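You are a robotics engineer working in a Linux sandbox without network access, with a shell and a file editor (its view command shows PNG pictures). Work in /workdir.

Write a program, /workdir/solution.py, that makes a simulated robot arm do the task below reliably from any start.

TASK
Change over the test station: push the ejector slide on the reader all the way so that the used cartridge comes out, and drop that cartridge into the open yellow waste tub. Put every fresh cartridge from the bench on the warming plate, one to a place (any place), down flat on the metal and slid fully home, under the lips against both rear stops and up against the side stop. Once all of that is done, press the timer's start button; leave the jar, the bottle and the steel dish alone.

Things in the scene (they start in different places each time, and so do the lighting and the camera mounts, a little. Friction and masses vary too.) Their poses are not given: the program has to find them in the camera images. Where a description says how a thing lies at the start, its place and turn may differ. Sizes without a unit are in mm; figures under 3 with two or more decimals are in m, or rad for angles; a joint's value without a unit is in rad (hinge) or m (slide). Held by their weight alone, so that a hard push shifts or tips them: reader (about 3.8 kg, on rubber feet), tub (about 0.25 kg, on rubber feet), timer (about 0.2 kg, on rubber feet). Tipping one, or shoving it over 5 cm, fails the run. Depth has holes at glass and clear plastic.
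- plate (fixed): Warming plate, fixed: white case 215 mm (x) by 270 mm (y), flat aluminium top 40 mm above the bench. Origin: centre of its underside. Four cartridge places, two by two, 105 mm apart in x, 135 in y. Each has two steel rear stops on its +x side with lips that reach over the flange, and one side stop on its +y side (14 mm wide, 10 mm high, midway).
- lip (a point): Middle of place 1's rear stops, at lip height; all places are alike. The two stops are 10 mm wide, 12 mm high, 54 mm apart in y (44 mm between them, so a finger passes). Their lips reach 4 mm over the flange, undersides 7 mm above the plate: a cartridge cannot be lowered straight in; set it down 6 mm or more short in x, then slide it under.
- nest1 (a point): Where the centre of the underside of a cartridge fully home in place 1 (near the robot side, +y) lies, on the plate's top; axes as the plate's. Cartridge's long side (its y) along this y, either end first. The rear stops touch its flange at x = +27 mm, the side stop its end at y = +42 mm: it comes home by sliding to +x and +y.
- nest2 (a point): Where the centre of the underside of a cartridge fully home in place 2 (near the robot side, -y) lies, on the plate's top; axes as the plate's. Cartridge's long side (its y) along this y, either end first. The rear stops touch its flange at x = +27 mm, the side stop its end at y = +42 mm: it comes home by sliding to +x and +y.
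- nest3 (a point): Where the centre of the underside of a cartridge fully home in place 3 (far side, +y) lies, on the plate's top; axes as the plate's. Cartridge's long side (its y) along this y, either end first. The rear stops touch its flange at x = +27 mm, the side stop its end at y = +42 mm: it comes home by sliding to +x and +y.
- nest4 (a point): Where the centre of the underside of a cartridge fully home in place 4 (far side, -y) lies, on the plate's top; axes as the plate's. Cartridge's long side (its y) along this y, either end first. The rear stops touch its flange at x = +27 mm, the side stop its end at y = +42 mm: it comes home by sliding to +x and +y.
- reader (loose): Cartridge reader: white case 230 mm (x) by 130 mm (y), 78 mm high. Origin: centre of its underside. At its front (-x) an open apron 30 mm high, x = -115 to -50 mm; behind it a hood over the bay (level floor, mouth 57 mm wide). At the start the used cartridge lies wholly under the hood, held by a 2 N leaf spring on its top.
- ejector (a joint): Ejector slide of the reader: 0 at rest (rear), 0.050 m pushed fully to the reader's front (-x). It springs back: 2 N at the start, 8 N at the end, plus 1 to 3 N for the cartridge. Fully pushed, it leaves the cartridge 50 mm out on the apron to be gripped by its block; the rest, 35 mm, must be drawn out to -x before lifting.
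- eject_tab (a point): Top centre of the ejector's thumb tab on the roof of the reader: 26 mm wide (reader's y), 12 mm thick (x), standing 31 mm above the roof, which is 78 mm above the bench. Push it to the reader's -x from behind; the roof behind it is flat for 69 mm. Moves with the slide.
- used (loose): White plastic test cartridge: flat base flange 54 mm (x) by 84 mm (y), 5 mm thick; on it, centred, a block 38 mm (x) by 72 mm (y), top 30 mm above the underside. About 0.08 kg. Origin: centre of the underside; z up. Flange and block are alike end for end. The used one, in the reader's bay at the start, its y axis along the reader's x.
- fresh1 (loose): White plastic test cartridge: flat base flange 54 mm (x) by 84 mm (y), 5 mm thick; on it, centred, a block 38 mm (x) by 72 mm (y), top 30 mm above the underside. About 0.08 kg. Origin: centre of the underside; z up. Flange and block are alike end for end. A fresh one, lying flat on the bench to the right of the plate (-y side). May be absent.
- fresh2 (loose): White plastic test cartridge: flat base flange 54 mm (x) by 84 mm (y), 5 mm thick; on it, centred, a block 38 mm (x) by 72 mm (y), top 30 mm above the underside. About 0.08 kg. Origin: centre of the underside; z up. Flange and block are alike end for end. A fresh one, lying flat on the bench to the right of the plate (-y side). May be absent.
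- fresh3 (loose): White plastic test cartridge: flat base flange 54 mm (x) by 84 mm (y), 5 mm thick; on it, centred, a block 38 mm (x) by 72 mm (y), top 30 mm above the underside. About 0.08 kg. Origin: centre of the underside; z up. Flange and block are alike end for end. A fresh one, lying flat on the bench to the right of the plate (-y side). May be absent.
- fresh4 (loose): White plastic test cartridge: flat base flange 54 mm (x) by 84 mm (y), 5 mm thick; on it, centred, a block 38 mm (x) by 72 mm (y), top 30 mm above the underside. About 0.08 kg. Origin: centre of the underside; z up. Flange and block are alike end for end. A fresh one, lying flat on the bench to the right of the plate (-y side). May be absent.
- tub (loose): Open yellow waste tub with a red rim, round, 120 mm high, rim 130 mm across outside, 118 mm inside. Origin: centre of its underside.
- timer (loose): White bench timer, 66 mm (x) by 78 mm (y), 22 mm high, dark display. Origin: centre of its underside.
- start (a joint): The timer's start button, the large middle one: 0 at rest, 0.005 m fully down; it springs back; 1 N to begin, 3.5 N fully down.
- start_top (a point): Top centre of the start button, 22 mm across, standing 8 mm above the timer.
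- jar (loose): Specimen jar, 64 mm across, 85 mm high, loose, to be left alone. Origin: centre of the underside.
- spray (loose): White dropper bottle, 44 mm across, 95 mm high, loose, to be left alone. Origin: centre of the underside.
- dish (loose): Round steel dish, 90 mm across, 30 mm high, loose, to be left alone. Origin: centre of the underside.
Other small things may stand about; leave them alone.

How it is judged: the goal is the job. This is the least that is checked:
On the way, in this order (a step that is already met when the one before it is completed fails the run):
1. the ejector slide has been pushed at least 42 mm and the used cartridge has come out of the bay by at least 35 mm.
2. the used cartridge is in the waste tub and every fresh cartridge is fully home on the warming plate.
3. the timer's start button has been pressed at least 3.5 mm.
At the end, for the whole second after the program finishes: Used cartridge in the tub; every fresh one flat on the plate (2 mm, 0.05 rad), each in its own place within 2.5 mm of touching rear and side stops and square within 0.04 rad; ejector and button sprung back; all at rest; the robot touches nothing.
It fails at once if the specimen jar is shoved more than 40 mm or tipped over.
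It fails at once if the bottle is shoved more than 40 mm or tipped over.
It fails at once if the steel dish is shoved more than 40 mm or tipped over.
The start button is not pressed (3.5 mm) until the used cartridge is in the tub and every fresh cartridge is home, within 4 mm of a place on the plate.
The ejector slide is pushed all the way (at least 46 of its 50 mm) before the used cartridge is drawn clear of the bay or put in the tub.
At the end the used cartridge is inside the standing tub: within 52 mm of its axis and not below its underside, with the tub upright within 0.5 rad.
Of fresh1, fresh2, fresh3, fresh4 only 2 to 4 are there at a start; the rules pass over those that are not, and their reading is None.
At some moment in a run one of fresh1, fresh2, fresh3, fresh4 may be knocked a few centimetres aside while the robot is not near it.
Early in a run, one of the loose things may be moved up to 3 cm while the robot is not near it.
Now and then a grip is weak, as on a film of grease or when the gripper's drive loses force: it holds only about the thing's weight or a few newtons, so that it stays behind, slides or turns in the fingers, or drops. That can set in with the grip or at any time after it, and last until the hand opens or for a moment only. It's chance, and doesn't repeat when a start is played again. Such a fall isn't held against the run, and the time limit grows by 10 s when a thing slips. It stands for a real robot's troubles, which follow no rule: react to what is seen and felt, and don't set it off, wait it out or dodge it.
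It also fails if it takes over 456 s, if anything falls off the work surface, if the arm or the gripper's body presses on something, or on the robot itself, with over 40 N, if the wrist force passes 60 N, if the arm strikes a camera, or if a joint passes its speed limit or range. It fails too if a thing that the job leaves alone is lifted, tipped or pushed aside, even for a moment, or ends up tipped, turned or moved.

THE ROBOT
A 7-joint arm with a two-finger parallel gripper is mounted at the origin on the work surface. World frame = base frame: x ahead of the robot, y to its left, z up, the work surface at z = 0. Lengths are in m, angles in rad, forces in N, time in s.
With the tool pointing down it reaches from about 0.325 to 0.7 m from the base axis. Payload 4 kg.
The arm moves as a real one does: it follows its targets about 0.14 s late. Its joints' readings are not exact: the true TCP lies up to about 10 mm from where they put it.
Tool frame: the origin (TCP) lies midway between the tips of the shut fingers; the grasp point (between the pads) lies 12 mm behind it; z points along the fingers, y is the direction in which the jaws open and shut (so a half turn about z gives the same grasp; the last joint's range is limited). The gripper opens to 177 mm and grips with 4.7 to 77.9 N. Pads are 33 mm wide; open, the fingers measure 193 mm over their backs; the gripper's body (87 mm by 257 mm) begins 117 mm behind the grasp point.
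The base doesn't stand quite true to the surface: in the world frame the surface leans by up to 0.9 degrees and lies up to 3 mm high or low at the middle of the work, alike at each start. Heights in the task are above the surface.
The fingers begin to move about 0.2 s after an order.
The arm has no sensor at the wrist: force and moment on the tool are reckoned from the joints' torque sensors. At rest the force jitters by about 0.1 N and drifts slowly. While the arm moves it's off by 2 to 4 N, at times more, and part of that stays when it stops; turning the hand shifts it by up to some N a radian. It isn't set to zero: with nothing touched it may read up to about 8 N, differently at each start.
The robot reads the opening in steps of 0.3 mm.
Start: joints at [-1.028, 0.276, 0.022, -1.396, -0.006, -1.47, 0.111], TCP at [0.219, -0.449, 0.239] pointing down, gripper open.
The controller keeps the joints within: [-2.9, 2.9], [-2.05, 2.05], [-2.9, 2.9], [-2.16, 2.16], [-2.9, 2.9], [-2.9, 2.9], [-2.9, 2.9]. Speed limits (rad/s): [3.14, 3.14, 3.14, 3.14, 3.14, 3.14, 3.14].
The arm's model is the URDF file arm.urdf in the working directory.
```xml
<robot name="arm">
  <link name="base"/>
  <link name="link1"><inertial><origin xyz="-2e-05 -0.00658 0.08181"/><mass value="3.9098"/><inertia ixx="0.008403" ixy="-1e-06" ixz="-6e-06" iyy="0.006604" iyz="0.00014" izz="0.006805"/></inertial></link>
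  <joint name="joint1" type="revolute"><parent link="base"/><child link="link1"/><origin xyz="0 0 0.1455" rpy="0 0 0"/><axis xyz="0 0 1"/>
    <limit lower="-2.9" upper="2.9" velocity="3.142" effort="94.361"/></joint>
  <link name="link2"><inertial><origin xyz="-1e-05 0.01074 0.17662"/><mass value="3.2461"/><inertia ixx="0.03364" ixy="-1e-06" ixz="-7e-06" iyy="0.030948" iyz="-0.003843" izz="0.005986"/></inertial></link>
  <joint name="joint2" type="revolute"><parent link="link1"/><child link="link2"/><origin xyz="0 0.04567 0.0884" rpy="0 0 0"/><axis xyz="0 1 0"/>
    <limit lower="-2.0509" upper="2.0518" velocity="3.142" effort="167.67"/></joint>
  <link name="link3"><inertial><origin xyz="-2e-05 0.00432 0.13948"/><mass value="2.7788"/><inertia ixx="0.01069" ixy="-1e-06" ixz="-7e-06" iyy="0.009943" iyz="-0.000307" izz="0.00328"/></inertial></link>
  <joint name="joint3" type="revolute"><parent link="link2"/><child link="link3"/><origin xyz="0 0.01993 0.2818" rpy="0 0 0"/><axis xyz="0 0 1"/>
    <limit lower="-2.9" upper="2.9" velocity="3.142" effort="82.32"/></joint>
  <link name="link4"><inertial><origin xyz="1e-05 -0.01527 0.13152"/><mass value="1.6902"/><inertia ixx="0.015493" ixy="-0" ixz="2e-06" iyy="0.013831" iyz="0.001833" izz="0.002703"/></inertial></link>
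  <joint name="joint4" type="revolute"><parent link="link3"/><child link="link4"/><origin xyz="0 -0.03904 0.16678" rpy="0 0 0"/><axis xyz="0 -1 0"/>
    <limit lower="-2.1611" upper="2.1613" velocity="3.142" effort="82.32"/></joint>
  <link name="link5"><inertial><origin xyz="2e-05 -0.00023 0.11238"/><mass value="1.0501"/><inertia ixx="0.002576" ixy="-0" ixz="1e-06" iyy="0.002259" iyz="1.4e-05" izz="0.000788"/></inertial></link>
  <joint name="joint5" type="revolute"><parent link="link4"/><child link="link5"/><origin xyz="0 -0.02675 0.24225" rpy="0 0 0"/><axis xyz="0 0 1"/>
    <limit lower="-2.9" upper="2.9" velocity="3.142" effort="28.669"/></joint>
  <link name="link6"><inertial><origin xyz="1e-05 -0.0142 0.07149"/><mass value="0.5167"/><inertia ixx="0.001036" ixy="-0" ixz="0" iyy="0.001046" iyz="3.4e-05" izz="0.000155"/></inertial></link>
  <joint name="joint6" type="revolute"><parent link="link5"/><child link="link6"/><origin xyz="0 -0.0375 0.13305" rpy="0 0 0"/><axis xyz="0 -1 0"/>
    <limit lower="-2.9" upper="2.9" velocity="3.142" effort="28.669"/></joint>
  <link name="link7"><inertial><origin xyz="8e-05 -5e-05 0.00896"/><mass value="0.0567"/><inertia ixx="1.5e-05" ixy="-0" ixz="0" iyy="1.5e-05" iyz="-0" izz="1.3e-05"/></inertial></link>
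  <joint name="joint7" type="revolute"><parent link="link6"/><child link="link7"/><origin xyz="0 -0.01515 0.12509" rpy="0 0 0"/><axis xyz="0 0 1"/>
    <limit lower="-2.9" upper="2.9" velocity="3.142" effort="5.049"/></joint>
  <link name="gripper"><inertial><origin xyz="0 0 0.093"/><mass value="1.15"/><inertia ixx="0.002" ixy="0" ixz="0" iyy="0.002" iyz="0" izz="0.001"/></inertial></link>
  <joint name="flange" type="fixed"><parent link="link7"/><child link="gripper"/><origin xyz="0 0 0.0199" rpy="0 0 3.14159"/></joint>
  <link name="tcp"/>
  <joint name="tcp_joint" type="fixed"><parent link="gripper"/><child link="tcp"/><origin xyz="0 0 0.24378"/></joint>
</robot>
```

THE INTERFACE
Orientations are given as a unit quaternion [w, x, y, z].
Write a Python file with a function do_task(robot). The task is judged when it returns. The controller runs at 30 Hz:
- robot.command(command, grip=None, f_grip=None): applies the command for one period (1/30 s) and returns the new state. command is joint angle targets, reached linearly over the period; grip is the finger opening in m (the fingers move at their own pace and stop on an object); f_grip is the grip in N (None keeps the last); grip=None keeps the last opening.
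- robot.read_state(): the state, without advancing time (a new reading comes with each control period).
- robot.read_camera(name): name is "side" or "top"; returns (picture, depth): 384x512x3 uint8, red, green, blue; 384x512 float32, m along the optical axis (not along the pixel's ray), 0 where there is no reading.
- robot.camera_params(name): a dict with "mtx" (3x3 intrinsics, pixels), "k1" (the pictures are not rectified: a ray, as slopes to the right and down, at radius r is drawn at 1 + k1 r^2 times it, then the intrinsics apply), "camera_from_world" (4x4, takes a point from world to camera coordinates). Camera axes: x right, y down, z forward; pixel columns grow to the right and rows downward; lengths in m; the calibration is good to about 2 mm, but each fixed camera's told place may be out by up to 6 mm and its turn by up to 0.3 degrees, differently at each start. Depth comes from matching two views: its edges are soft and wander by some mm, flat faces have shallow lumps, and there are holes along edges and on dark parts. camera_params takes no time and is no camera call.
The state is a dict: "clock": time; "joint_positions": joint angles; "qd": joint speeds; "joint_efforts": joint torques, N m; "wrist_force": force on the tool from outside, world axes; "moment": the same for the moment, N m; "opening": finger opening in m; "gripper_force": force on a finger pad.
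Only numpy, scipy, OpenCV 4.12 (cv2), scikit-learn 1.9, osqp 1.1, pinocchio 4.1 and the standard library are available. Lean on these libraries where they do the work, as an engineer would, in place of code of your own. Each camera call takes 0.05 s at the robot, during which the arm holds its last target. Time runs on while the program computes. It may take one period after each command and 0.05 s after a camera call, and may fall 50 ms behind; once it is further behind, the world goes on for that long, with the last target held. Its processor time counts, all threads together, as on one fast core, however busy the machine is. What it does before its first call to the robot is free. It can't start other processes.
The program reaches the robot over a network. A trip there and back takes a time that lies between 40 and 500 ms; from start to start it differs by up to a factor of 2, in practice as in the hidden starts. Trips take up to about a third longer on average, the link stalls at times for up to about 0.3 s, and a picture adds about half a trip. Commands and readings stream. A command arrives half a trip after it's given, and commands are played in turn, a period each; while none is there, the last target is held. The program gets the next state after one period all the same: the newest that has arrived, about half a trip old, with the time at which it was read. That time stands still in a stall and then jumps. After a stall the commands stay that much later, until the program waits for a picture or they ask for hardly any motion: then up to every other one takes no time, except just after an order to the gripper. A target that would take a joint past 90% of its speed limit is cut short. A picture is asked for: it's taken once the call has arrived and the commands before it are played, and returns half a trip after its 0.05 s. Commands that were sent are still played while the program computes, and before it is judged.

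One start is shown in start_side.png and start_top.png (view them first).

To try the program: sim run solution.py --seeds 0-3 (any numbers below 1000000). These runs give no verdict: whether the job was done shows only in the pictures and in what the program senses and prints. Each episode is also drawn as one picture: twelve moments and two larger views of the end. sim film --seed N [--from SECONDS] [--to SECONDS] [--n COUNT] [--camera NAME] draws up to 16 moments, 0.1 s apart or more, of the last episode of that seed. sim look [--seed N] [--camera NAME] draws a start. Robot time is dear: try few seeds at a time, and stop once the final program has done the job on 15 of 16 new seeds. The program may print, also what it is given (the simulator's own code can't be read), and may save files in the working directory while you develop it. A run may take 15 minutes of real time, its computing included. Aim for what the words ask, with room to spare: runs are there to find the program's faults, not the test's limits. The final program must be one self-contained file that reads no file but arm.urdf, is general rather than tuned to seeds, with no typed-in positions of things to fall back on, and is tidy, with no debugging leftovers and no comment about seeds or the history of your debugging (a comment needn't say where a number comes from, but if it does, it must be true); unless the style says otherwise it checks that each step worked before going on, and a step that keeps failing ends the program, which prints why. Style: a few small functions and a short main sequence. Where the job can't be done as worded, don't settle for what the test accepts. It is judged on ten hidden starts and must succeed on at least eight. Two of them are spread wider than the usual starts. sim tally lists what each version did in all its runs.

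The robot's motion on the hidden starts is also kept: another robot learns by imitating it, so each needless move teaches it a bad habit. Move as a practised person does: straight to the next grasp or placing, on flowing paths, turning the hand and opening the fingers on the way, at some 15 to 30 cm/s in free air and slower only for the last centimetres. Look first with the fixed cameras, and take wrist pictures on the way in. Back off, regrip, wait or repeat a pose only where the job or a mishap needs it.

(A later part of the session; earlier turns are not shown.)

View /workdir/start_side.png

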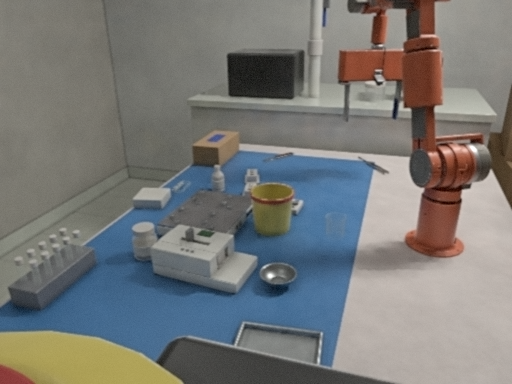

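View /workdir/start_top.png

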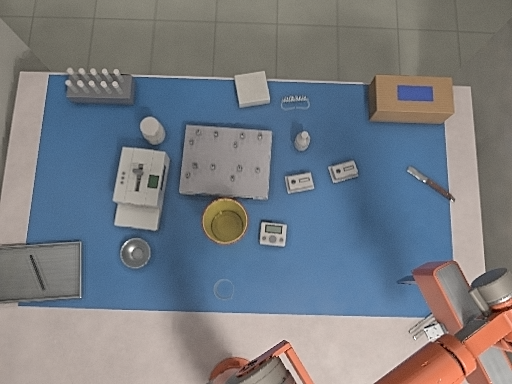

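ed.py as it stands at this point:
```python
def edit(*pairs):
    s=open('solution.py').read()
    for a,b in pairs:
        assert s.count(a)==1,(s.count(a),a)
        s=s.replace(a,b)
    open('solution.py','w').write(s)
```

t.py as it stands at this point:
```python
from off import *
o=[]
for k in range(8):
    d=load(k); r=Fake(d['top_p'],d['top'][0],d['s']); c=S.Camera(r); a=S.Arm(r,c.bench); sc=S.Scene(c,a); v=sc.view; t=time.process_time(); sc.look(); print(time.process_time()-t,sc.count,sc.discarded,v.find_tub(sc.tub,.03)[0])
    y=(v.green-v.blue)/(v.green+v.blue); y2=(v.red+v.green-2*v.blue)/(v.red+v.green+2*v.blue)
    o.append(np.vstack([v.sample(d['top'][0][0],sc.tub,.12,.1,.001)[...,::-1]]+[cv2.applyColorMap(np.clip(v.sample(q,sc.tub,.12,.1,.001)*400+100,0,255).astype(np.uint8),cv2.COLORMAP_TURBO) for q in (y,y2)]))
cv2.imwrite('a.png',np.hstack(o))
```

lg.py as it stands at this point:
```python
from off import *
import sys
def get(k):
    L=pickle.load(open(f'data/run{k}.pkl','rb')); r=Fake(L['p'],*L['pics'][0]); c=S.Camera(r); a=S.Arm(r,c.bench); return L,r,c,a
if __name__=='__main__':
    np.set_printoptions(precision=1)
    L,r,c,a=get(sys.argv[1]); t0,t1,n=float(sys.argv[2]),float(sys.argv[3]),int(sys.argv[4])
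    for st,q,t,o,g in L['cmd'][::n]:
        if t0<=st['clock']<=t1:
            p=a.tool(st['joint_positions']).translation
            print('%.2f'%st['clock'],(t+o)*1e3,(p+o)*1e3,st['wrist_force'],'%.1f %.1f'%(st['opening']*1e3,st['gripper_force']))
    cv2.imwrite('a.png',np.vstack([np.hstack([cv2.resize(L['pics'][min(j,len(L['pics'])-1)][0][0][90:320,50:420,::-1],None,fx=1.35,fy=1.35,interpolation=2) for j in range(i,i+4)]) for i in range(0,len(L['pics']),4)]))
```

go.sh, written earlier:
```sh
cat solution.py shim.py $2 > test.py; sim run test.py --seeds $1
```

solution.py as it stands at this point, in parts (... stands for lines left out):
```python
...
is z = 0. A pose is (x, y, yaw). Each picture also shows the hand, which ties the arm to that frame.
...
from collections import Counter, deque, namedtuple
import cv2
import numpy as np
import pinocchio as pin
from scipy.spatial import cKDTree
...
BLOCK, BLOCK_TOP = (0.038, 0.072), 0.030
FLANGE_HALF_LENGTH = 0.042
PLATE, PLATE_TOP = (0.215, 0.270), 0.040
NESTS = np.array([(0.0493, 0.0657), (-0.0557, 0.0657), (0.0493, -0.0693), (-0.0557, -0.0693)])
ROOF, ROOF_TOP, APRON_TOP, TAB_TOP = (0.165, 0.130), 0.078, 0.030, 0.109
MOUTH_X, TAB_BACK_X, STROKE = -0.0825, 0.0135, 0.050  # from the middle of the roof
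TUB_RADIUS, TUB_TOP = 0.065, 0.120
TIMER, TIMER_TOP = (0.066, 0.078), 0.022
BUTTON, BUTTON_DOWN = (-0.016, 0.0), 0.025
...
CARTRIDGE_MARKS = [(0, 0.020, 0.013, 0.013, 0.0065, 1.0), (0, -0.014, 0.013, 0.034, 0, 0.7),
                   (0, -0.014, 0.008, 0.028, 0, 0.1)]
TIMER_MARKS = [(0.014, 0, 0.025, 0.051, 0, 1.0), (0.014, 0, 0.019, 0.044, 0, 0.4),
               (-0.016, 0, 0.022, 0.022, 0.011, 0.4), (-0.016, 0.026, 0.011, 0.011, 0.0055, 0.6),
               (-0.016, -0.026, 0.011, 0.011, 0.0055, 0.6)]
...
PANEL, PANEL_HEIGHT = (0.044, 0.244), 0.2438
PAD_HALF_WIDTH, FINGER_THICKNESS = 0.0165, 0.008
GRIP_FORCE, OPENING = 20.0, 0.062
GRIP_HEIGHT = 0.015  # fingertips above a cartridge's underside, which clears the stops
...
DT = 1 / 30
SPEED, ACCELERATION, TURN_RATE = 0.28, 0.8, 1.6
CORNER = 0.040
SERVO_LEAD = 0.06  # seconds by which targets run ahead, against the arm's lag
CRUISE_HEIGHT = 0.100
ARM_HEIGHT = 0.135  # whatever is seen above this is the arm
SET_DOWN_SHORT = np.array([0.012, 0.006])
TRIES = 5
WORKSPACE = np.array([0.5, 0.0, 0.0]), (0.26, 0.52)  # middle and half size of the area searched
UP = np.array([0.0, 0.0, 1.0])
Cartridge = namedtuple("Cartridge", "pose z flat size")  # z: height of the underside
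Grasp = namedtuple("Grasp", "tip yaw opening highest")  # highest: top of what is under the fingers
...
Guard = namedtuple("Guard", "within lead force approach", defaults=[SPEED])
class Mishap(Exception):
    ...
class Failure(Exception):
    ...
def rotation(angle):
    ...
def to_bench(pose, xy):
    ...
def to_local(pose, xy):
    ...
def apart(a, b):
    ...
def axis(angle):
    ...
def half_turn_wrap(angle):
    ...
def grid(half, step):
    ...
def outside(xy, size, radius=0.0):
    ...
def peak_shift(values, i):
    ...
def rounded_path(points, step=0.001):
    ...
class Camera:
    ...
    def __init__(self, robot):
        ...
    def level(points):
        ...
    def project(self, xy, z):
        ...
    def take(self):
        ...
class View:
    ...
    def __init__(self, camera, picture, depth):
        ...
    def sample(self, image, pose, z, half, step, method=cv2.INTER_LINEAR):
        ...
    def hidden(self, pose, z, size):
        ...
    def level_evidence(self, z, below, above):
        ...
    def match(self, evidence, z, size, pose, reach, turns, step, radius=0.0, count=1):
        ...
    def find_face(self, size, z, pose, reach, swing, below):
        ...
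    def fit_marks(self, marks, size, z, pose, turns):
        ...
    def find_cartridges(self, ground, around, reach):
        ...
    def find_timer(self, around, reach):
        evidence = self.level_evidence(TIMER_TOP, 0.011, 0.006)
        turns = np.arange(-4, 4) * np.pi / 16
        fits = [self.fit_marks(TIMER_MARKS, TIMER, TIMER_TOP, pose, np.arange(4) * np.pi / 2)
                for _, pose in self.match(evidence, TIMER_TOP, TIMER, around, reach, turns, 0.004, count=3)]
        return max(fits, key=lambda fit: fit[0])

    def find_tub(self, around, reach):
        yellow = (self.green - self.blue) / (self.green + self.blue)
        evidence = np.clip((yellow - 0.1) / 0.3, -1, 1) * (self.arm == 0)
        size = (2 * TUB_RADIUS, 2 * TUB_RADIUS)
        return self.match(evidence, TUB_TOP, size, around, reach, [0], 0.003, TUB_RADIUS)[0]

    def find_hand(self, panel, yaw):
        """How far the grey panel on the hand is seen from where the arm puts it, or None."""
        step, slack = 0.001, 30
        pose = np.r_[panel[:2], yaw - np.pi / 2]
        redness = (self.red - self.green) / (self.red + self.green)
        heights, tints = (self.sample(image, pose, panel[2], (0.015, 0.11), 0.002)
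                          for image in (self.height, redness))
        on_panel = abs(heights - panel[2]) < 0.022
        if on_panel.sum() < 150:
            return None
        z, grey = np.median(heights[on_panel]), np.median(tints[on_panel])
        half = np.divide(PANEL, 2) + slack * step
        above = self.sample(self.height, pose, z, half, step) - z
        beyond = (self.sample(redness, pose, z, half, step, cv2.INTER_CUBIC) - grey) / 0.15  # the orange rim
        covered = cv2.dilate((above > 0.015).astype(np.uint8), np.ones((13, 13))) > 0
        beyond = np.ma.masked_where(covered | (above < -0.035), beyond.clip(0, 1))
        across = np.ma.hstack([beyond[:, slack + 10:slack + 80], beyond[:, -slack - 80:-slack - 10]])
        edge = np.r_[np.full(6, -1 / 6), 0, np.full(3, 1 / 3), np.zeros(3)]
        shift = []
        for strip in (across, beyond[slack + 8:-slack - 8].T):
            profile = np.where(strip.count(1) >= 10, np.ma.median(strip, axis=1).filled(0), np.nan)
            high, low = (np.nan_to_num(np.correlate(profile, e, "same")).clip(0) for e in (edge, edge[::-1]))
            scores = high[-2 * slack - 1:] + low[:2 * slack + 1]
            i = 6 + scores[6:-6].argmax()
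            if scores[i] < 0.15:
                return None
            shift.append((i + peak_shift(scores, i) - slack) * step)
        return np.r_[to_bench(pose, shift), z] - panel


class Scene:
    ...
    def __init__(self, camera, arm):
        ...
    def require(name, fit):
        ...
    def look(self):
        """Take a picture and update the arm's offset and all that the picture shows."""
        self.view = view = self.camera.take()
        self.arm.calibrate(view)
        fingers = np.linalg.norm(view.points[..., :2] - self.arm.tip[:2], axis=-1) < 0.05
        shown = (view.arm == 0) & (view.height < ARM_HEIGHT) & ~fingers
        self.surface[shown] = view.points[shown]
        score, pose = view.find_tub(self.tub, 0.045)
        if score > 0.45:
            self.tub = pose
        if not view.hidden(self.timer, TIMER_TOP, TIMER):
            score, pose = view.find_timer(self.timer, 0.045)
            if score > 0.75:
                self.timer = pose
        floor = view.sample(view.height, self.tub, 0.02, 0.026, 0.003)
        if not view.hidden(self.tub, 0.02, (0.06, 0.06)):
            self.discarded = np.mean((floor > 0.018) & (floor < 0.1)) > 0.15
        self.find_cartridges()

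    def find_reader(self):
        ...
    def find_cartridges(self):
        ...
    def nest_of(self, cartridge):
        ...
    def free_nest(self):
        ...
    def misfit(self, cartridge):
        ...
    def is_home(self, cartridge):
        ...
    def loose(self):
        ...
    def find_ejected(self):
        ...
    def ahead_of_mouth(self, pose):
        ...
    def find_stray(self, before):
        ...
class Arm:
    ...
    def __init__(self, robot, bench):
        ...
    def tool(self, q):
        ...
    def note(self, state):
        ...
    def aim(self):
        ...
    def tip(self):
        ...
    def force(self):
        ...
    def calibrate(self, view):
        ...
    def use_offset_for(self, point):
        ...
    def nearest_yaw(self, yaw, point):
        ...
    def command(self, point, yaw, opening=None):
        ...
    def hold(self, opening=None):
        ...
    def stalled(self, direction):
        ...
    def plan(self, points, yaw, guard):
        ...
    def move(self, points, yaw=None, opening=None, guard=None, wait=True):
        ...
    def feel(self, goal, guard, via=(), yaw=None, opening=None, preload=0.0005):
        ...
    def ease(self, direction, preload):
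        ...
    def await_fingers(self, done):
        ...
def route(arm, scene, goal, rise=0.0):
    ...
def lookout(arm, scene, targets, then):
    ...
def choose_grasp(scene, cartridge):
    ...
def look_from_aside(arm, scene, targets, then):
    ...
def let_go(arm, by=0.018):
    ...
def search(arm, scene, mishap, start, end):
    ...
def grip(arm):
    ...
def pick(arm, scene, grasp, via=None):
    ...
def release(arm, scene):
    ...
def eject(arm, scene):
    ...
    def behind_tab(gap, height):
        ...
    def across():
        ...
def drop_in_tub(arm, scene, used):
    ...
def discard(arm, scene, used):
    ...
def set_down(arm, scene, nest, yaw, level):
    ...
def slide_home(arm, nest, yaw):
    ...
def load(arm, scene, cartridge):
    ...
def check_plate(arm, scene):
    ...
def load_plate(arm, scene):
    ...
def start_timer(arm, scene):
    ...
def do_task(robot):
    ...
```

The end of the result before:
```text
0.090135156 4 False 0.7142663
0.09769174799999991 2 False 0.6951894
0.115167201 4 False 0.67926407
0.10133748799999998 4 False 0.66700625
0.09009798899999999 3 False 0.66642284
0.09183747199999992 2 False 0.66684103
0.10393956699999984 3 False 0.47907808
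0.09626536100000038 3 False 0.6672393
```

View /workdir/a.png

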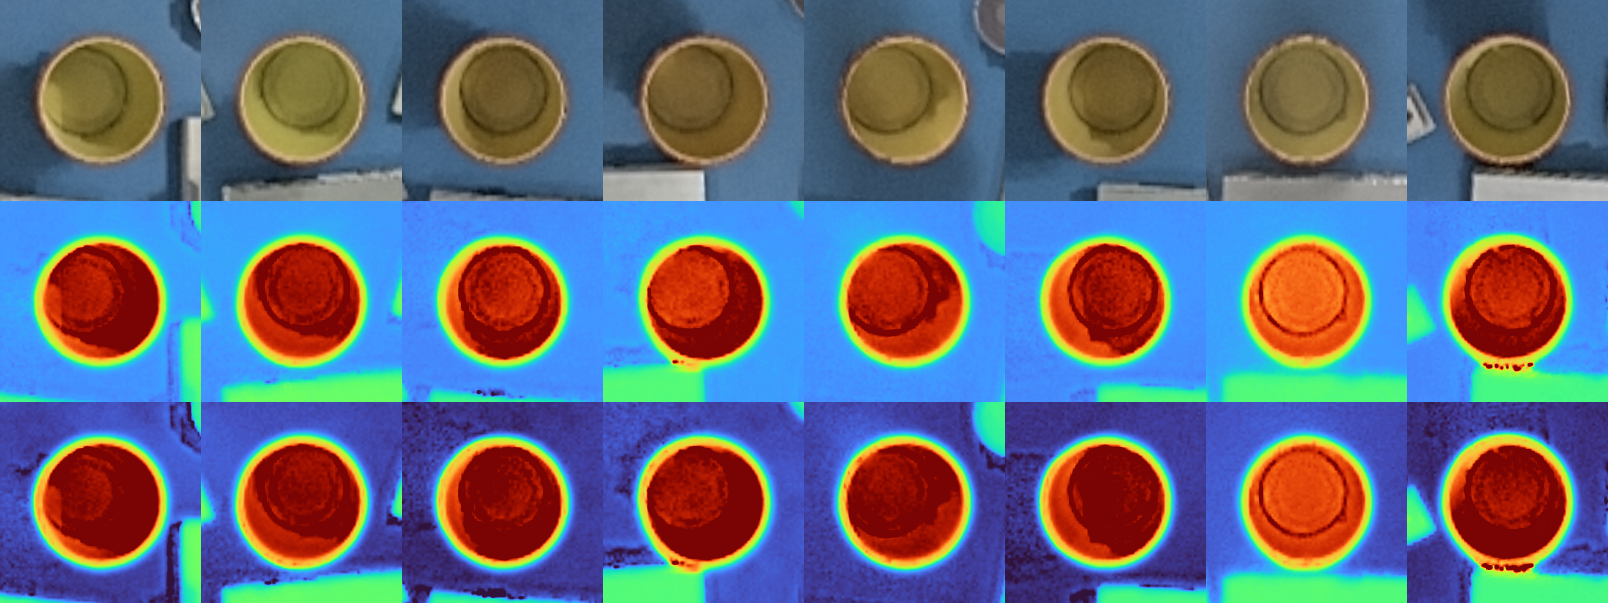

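```bash
cd /workdir; python - <<'E'
from ed import edit
s=open('solution.py').read()
edit((s[s.index("    def find_tub(self, around"):s.index("    def find_hand")],'''    def find_tub(self, around, reach):
        """Score and pose of the best yellow disc that has a high rim."""
        yellow = (self.red + self.green - 2 * self.blue) / (self.red + self.green + 2 * self.blue)
        evidence = np.clip((yellow - 0.09) / 0.1, -1, 1) * (self.arm == 0)
        size = (2 * TUB_RADIUS, 2 * TUB_RADIUS)
        for score, pose in self.match(evidence, TUB_TOP, size, around, reach, [0], 0.003, TUB_RADIUS, 6):
            if np.mean(self.sample(self.height, pose, TUB_TOP, TUB_RADIUS, 0.003) > 0.085) > 0.03:
                return score, pose
        return 0.0, around

'''),("if score > 0.45:\n            self.tub","if score > 0.5:\n            self.tub"))
E
python t.py; sh go.sh 1-3
```

```text
0.10419974700000001 4 False 0.941484
0.10806554099999999 2 False 0.94702554
0.10594410599999993 4 False 0.93680763
0.11414008799999986 4 False 0.9179193
0.10693672100000007 3 False 0.9522356
0.07226119200000003 2 False 0.93169075
0.07149952500000012 3 False 0.9255261
0.07287505300000019 3 False 0.9000597
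seed 1: ran (42.03 s, 0.57 s of it while the program computed)
  peaks (forces smoothed over 0.04 s; joint_speed as a share of its limit): {'wrist_N': 14.6, 'joint_speed': 0.49}
  printed:
           set()  [ 472.1 -201.6    0. ] [ 397.5 -320.9    0. ]
    0.5 n 2 plate [651.2   0.   83.8] reader [ 539.8  272.9 -101.2] tub [448.5 -56.7   0. ] timer [ 454.7   86.9 -306.6]
    4.6  look [577.6 282.5 133.4] 0.49 [-6.1 12.9 -0.6]
           set()  [ 472.1 -201.5    0. ] [ 397.7 -320.9    0. ]
    7.1  feel from 4.7 True past -1.6 [ 0.5 -3.6  3.8] dF [12.4 -2.1  9.6] op 0.5
    8.2  look [533.3 273.7 111.7] 0.56 [-7.5 13.7 -5.5]
           set()  [ 472.1 -201.6    0. ] [ 397.6 -320.9    0. ]
    8.3  ejected ('[-8.2  1. ]', np.float64(0.0))
    11.2  look [436.6 283.8  46.5] 0.60 [-6.  11.8 -2.2]
           set()  [ 472.2 -201.6    0. ] [ 397.6 -320.9    0. ]
    14.8  look [452.1 -40.5 138.7] 0.58 [-2.5 12.4 -2.3]
           set()  [ 472.1 -201.6    0. ] [ 397.6 -320.9    0. ]
    18.6  look [ 473.7 -201.4   13. ] 0.59 [-1.2 12.6 -4.4]
           set() T
    21.4  feel from 18.8 True past -0.1 [ 0.5 -0.1  0.1] dF [-0.1 -0.4  1.9] op 37.8
    22.5  feel from 21.4 True past -1.4 [ 0.8 -1.3 -0. ] dF [ 2.  -3.8  6.4] op 37.8
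    23.7  feel from 22.5 True past 0.6 [ 1.3 -8.   0.2] dF [-4.8 -0.7 -5.1] op 37.8
    24.3  look [706.6 -63.9  53.7] 0.62 [-3.5 15.1 -4.6]
           set() T [ 397.6 -320.9    0. ]
    29.0  look [ 398.9 -320.6   14.1] 0.63 [-0.  13.  -5.2]
           {2} T N2[-0.  1. -8.]
    32.0  feel from 29.2 True past -0.1 [ 0.1 -1.   0.1] dF [-1.3 -0.   5.3] op 37.8
    33.2  feel from 32.0 True past -0.2 [ 0.4 -0.2 -0.1] dF [ 2.2 -4.4  4.6] op 37.8
    34.6  feel from 33.2 True past 0.7 [ 1.4 -8.1  0.1] dF [-4.4  0.9 -1.4] op 37.8
    35.4  look [601.8 -72.8  54.5] 0.66 [-3.8 13.9 -2.2]
           {2} T
    37.6  look [442.9  91.9 100.9] 0.62 [-0.7 11.9 -1.9]
           {2, 3} T N3[0.1 0.3 0.7] N2[-0.   1.  -9.6]
    39.2  feel from 37.6 True past -0.0 [0.4 0.7 0. ] dF [-0.6  1.4  9.3] op 0.5
    40.5  look [438.1  91.3  72.8] 0.64 [-3.  11.9 -4.5]
           {2, 3} T N2[-0.   1.  -9.8] N3[ 0.1  0.3 -0.5]
    40.5 done
    40.5 log 4
seed 2: ran (70.18 s, 0.78 s of it while the program computed)
  peaks (forces smoothed over 0.04 s; joint_speed as a share of its limit): {'wrist_N': 20.94, 'joint_speed': 0.45}
  printed:
           set()  [ 462.  -337.4    0. ] [ 382.1 -246.     0. ] [ 540.5 -182.7    0. ] [ 618.5 -337.7    0. ]
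    0.5 n 4 plate [652.2  17.1 -86. ] reader [ 546.   292.6 -225.5] tub [426.8 -30.6   0. ] timer [411.6 170.2   2.7]
    4.5  look [591.9 290.3 137.3] 0.49 [2.7 6.9 3.6]
           set()  [ 461.9 -337.3    0. ] [ 382.3 -246.     0. ] [ 540.8 -182.8    0. ] [ 618.5 -338.2    0. ]
    7.1  feel from 4.6 True past -2.3 [ 1.  -2.9  3.9] dF [ 9.4 -1.5 10.7] op 0.5
    8.2  look [539.6 293.  111.5] 0.56 [ 1.1  7.3 -0.4]
           set()  [ 461.9 -337.3    0. ] [ 382.2 -246.     0. ] [ 618.5 -338.2    0. ] [ 540.9 -182.8    0. ]
    8.3  ejected ('[-9.2  1.6]', np.float64(0.0))
    11.1  look [445.8 315.4  45.9] 0.59 [2.9 4.  1.8]
           set()  [ 382.2 -246.     0. ] [ 462.  -337.4    0. ] [ 618.6 -337.7    0. ] [ 540.5 -182.7    0. ]
    14.7  look [431.4 -13.1 140.8] 0.52 [6.6 7.1 3.7]
           set()  [ 461.8 -337.3    0. ] [ 382.2 -246.2    0. ] [ 540.9 -182.8    0. ] [ 618.5 -338.2    0. ]
    18.5  look [ 543.  -184.4   13.7] 0.58 [8.  4.5 2.1]
           set() T [ 382.2 -246.     0. ] [ 618.3 -337.7    0. ]
    21.7  feel from 18.6 True past 0.8 [ 0.3  0.5 -0.8] dF [-0.7 -0.4  3.2] op 37.8
    22.5  feel from 21.7 True past -2.1 [-0.5 -2.1  0. ] dF [-0.8 -5.1  2.3] op 37.8
    23.4  feel from 22.5 True past 0.1 [-0.6 -8.   0.3] dF [-4.7  1.8  2.7] op 37.8
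    24.0  look [708.6  77.8  54.3] 0.58 [4.8 7.8 4.1]
           set() T [ 461.9 -337.5    0. ] [ 382.2 -246.     0. ] [ 618.5 -337.6    0. ]
    28.5  look [ 617.5 -333.3   13.2] 0.59 [6.6 9.2 0.3]
           {0} T N0[ 1.3  0.5 -5.1]
    31.9  feel from 28.7 True past -0.8 [-0.1 -0.6  0.8] dF [-0.4  1.   3.2] op 38.1
    33.2  feel from 31.9 True past 3.6 [-0.   3.6  0. ] dF [-2.  -4.2  2.4] op 38.1
    34.5  feel from 33.2 True past 1.2 [ 0.5 -8.4  0.1] dF [-3.8 -0.1  2.7] op 38.1
    35.0  look [604.1  90.2  54.3] 0.59 [4.2 6.5 3.3]
           {0} T [ 382.2 -246.     0. ] [ 461.9 -337.3    0. ]
    39.7  look [ 383.7 -247.1   15.5] 0.58 [8.8 4.6 2.6]
           {0, 1} T N1[ 1.2 -0.   2.1] N0[ 1.3  0.5 -5.4]
    42.7  feel from 39.9 True past -1.7 [ 0.8 -0.2  1.7] dF [-0.5 -0.1  7.5] op 37.8
    44.0  feel from 42.7 True past -1.1 [ 0.2 -1.1  0.3] dF [ 1.1 -5.6 -1.2] op 37.8
    45.1  feel from 44.0 True past 0.6 [-0.1 -8.2  0.4] dF [-6.9  0.8 -0.1] op 37.8
    45.7  look [698.1 -52.1  55.6] 0.58 [ 6.4 10.   4.2]
           {0, 1} T [ 462.  -337.4    0. ]
    49.9  look [ 463.2 -335.7   14.8] 0.55 [9.3 7.9 1.6]
           {0, 1, 2} T N1[ 1.2 -0.1  0.4] N0[ 1.3  0.5 -5.1] N2[1.7 0.6 2.9]
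    52.7  feel from 50.1 True past -1.2 [0.5 0.5 1.2] dF [-0.9 -0.2  5. ] op 37.8
    53.8  feel from 52.7 True past 0.7 [-0.1  0.7  0.1] dF [ 0.7 -2.7  0.2] op 37.8
    55.1  feel from 53.8 True past 1.3 [ 0.6 -8.2  0.3] dF [-5.2 -3.4  1.4] op 37.8
    55.7  look [592.8 -42.9  55.6] 0.58 [6.  8.1 4.8]
           {0, 1, 2} T
    58.0  look [397.7 168.7 101.1] 0.56 [5.9 4.3 3.1]
           {0, 1, 2, 3} T N1[ -7.4  -0.3 -69.4] N3[ 1.8 -0.1 10.8] N0[ 1.4  0.5 -2.9] N2[1.7 0.5 1.6]
    61.4  look [593.5  87.4  54.3] 0.60 [0.8 6.2 1.7]
           {0, 1, 2, 3} T N3[1.6 0.2 5.6] N2[1.4 0.6 3.7]
    62.5  feel from 61.5 True past -0.3 [ 0.3 -0.4  0.4] dF [ 1.6 -9.3  4.9] op 38.1
    63.4  feel from 62.5 True past -0.8 [-1.5 -8.3  0.4] dF [-8.3  1.3  5.7] op 38.1
    64.0  look [601.2  90.1  52.9] 0.61 [5.8 4.4 3.9]
           {0, 1, 2, 3} T N3[1.7 0.1 7.5] N2[1.5 0.6 2.2]
    66.2  look [395.6 170.6 100.1] 0.59 [5.5 5.4 3. ]
           {0, 1, 2, 3} T N1[ 1.5 -0.  -9.6] N3[ 1.8 -0.1  9.6] N0[ 1.4  0.5 -3.9] N2[1.7 0.5 2. ]
    67.5  feel from 66.2 True past -0.7 [0.  0.1 0.7] dF [-2.6 -1.3 12.1] op 0.5
    68.6  look [395.  169.4  73.6] 0.59 [4.2 4.8 0.5]
           {0, 1, 2, 3} T N1[ 1.5 -0.  -9.6] N3[ 1.8 -0.1  9.5] N2[1.7 0.5 1.4] N0[ 1.4  0.5 -3.6]
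    68.6 done
    68.7 log 5
seed 3: ran (72.35 s, 1.03 s of it while the program computed)
  peaks (forces smoothed over 0.04 s; joint_speed as a share of its limit): {'wrist_N': 17.2, 'joint_speed': 0.4}
  printed:
           set()  [ 463.4 -252.6    0. ] [ 636.  -308.4    0. ] [ 571.7 -208.2    0. ] [ 442.2 -410.2    0. ]
    0.5 n 4 plate [654.5  10.3  16.7] reader [ 573.8  366.5 -205.7] tub [461.5 129.1   0. ] timer [445.1 -20.4 119.4]
    4.7  look [614.6 361.8 133.1] 0.44 [-2.5  3.5 -1.2]
           set()  [ 463.4 -252.6    0. ] [ 571.6 -208.2    0. ] [ 442.2 -410.2    0. ] [ 636.  -308.4    0. ]
    7.1  feel from 4.8 True past -1.8 [ 0.9 -2.8  2.5] dF [8.8 0.3 8.3] op 0.5
    8.2  look [567.6 366.5 112.6] 0.48 [-3.7  1.9 -5.1]
           set()  [ 463.4 -252.6    0. ] [ 571.6 -208.2    0. ] [ 442.2 -410.1    0. ] [ 636.1 -308.4    0. ]
    8.2  ejected ('[-8.3  0.8]', np.float64(0.0))
    10.9  look [471.6 387.6  46.7] 0.49 [-3.1  1.6 -2. ]
           set()  [ 463.4 -252.6    0. ] [ 571.6 -208.2    0. ] [ 636.1 -308.4    0. ] [ 442.2 -410.1    0. ]
    12.4 the cartridge slipped from the fingers
    14.3  look [397.9 393.7 103.6] 0.50 [-1.8  0.9  0.9]
           set()  [ 463.4 -252.6    0. ] [ 571.6 -208.1    0. ] [ 636.  -308.4    0. ] [ 442.2 -410.1    0. ]
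    14.4  ejected ('[-7.3 -1.4]', np.float64(0.0))
    16.9  look [470.4 386.8  45.1] 0.49 [-2.8  1.3 -1.8]
           set()  [ 463.4 -252.6    0. ] [ 442.2 -410.1    0. ] [ 571.6 -208.2    0. ] [ 636.1 -308.4    0. ]
    20.3  look [465.6 148.2 140.4] 0.49 [1.  3.9 0.1]
           set()  [ 463.4 -252.6    0. ] [ 442.2 -410.2    0. ] [ 571.6 -208.2    0. ] [ 636.  -308.4    0. ]
    24.4  look [ 577.9 -208.3   15.4] 0.50 [ 5.4  2.8 -0.5]
           set() T [ 442.3 -410.     0. ]
    25.7 the cartridge slipped from the fingers
    27.7  look [607.9  -1.8  98.7] 0.52 [ 2.   2.1 -1.8]
           set() T [ 463.4 -252.4    0. ] [ 570.7 -205.2    0. ] [ 636.1 -308.4    0. ] [ 442.2 -410.1    0. ]
    30.9  look [ 570.3 -205.    14.8] 0.53 [ 4.3  2.2 -1. ]
           set() T [ 442.3 -410.     0. ]
    34.0  feel from 31.1 True past -0.2 [ 0.6 -0.6  0.2] dF [-0.4 -0.3  2.8] op 37.8
    34.9  feel from 34.0 True past 1.0 [-0.3  1.   0.1] dF [ 1.2 -4.1  1.4] op 37.8
    36.0  feel from 34.9 True past 2.0 [ 2.1 -7.9  0.5] dF [-5.5 -5.3  3.1] op 37.8
    36.5  look [705.4  81.2  55.3] 0.54 [ 1.7  4.6 -0.6]
           set() T [ 463.4 -252.4    0. ] [ 613.5 -239.9    0. ] [ 442.2 -410.1    0. ]
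    40.6  look [ 612.9 -240.2   15.2] 0.55 [ 3.8  1.8 -0.5]
           {0} T [ 442.3 -410.1    0. ] N0[ 0.5  1.2 10.3]
    43.4  feel from 40.8 True past -0.0 [0.3 0.2 0. ] dF [0.3 0.4 3.5] op 37.8
    44.4  feel from 43.4 True past 1.9 [-0.8  1.9  0.1] dF [ 0.3 -2.6  1.8] op 37.8
    45.8  feel from 44.4 True past 2.4 [ 2.5 -8.2  0.3] dF [-5.3  0.6  3.5] op 37.8
    46.3  look [600.3  77.9  55.1] 0.53 [ 1.8  3.9 -0.4]
           {0} T [ 463.4 -252.6    0. ] [ 442.2 -410.1    0. ]
    50.3  look [ 463.4 -252.5   15.2] 0.51 [ 4.3  2.2 -0.5]
           {0, 1} T [ 442.2 -410.2    0. ] N0[ 0.4  1.2 10.1] N1[0.3 1.6 2.4]
    53.1  feel from 50.5 True past -1.1 [ 0.5 -0.6  1.1] dF [-0.4  0.3  4. ] op 38.1
    54.2  feel from 53.1 True past -0.9 [ 1.5 -0.8 -0.1] dF [ 0.9 -4.2  5.5] op 38.1
    55.4  feel from 54.2 True past 1.3 [ 1.5 -8.1  0.3] dF [-5.6 -1.9 -3.9] op 38.1
    56.0  look [706.8 -57.4  55.9] 0.53 [2.1 3.5 0. ]
           {0, 1} T [ 442.3 -410.     0. ]
    60.3  look [ 442.5 -409.8   15. ] 0.52 None
           {0, 1, 2} T N1[0.4 1.6 2.9] N0[0.5 1.2 9.8] N2[0.5 1.1 0.8]
    63.5  feel from 60.5 True past -0.3 [ 0.4 -0.1  0.3] dF [-0.3  2.1  5.2] op 38.1
    64.4  feel from 63.5 True past 0.1 [ 0.8  0.1 -0.2] dF [ 1.3 -5.   4.4] op 37.8
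    65.5  feel from 64.4 True past 1.2 [ 1.3 -8.   0.2] dF [-5.7 -3.2 -4.8] op 37.8
    66.0  look [600.8 -59.1  56. ] 0.49 [ 2.   3.9 -0.4]
           {0, 1, 2} T
    68.2  look [382.1 -24.2 101. ] 0.59 [5.4 1.4 0.4]
           {0, 1, 2, 3} T N1[0.4 1.6 3.1] N0[0.5 1.2 9.5] N2[0.4 1.1 0.4] N3[0.4 1.2 2.8]
    69.7  feel from 68.3 True past -1.4 [2.8 1.6 1.4] dF [ 0.1  2.8 10.7] op 0.5
    70.8  look [427.1 -23.   72.6] 0.54 [ 2.1  2.1 -3.3]
           {0, 1, 2, 3} T N1[0.4 1.6 3.4] N0[ 0.5  1.2 10. ] N2[0.4 1.1 1.6]
    70.8 done
    70.9 log 6
seed 1 drawn, picture: /workdir/pics/film_17_1.png
seed 2 drawn, picture: /workdir/pics/film_17_2.png
seed 3 drawn, picture: /workdir/pics/film_17_3.png
3 run
```

```bash
cd /workdir; cat > pl.py <<'E'
from lg import *
L,r,c,a=get(sys.argv[1]); T=float(sys.argv[2]); I=np.full((900,1900,3),255,np.uint8)
t=np.array([x[0]['clock'] for x in L['cmd']]); P=np.array([a.tool(x[0]['joint_positions']).translation for x in L['cmd']])
t,i=np.unique(t,return_index=True); P=P[i]; v=np.linalg.norm(P[4:]-P[:-4],axis=1)/(t[4:]-t[:-4])
for s in range(int(T)): cv2.line(I,(int(s/T*1900),0),(int(s/T*1900),400),(220,220,220)); cv2.putText(I,str(s),(int(s/T*1900),415),0,.4,0)
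for s in (.1,.2,.3): cv2.line(I,(0,int(400-s*1200)),(1900,int(400-s*1200)),(200,200,200))
cv2.polylines(I,[np.c_[t[2:-2]/T*1900,400-v*1200].astype(np.int32)],0,(0,0,255)); cv2.polylines(I,[np.c_[t/T*1900,400-P[:,2]*1200].astype(np.int32)],0,(255,0,0))
cv2.polylines(I,[np.c_[450-P[:,1]*900,1080-P[:,0]*900].astype(np.int32)],0,0); cv2.polylines(I,[np.c_[1400-P[:,1]*1100,850-P[:,2]*1100].astype(np.int32)],0,0)
cv2.imwrite('a.png',I)
E
python pl.py 5 70
cat > t3.py <<'E'
from lg import *
np.set_printoptions(precision=1)
for k in sys.argv[1:]:
    L,r,c,a=get(k); sc=S.Scene(c,a); v=sc.view
    cs=S.View(c,*L['pics'][-1][0]).find_cartridges(.04,sc.plate,.14)
    def mis(p):
        n=S.NESTS; l=np.array([S.to_local(p,x.pose[:2]) for x in cs]); d=l[:,None]-n; d=d[np.arange(len(l)),np.linalg.norm(d,axis=2).argmin(1)]; return d.mean(0)*1e3,d.std(0)*1e3
    t=(v.red-v.blue)/(v.red+v.blue); hi=np.median(v.sample(t,sc.plate,.04,(.09,.12),.005)); 
    ring=v.sample(t,sc.plate,.04,(.13,.16),.005); lo=np.percentile(ring,12)
    e=np.clip((2*t-hi-lo)/(hi-lo)*1.5,-1,1); e[S.to_local(sc.plate,v.points[...,:2])[...,0]<-.09]=0
    s,p=v.match(e.astype(np.float32),.04,(.215,.27),sc.plate,.005,np.linspace(-.02,.02,5),.002)[0]
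    print(k,*mis(sc.plate),'|',*mis(p),round(lo,2),round(hi,2),(p-sc.plate)*1e3)
E
python t3.py 3 4 5 6
```

View /workdir/a.png

```text
3 [-0.2  0.5] [0.2 0.3] | [-0.4  1.6] [0.1 0.2] -0.34 0.03 [ 0.1 -1.1 -4.2]
4 [0.  0.7] [0.1 0.3] | [-0.4  1. ] [0.1 0. ] -0.32 0.02 [ 0.  -0.3  6.7]
5 [1.6 0.2] [0.2 0.3] | [0.1 1.2] [0.2 0.1] -0.33 0.01 [ 1.4 -1.   4.3]
6 [0.4 1.3] [0.  0.2] | [-0.7  0.9] [0.1 0.3] -0.31 0.02 [1.2 0.4 2.2]
```

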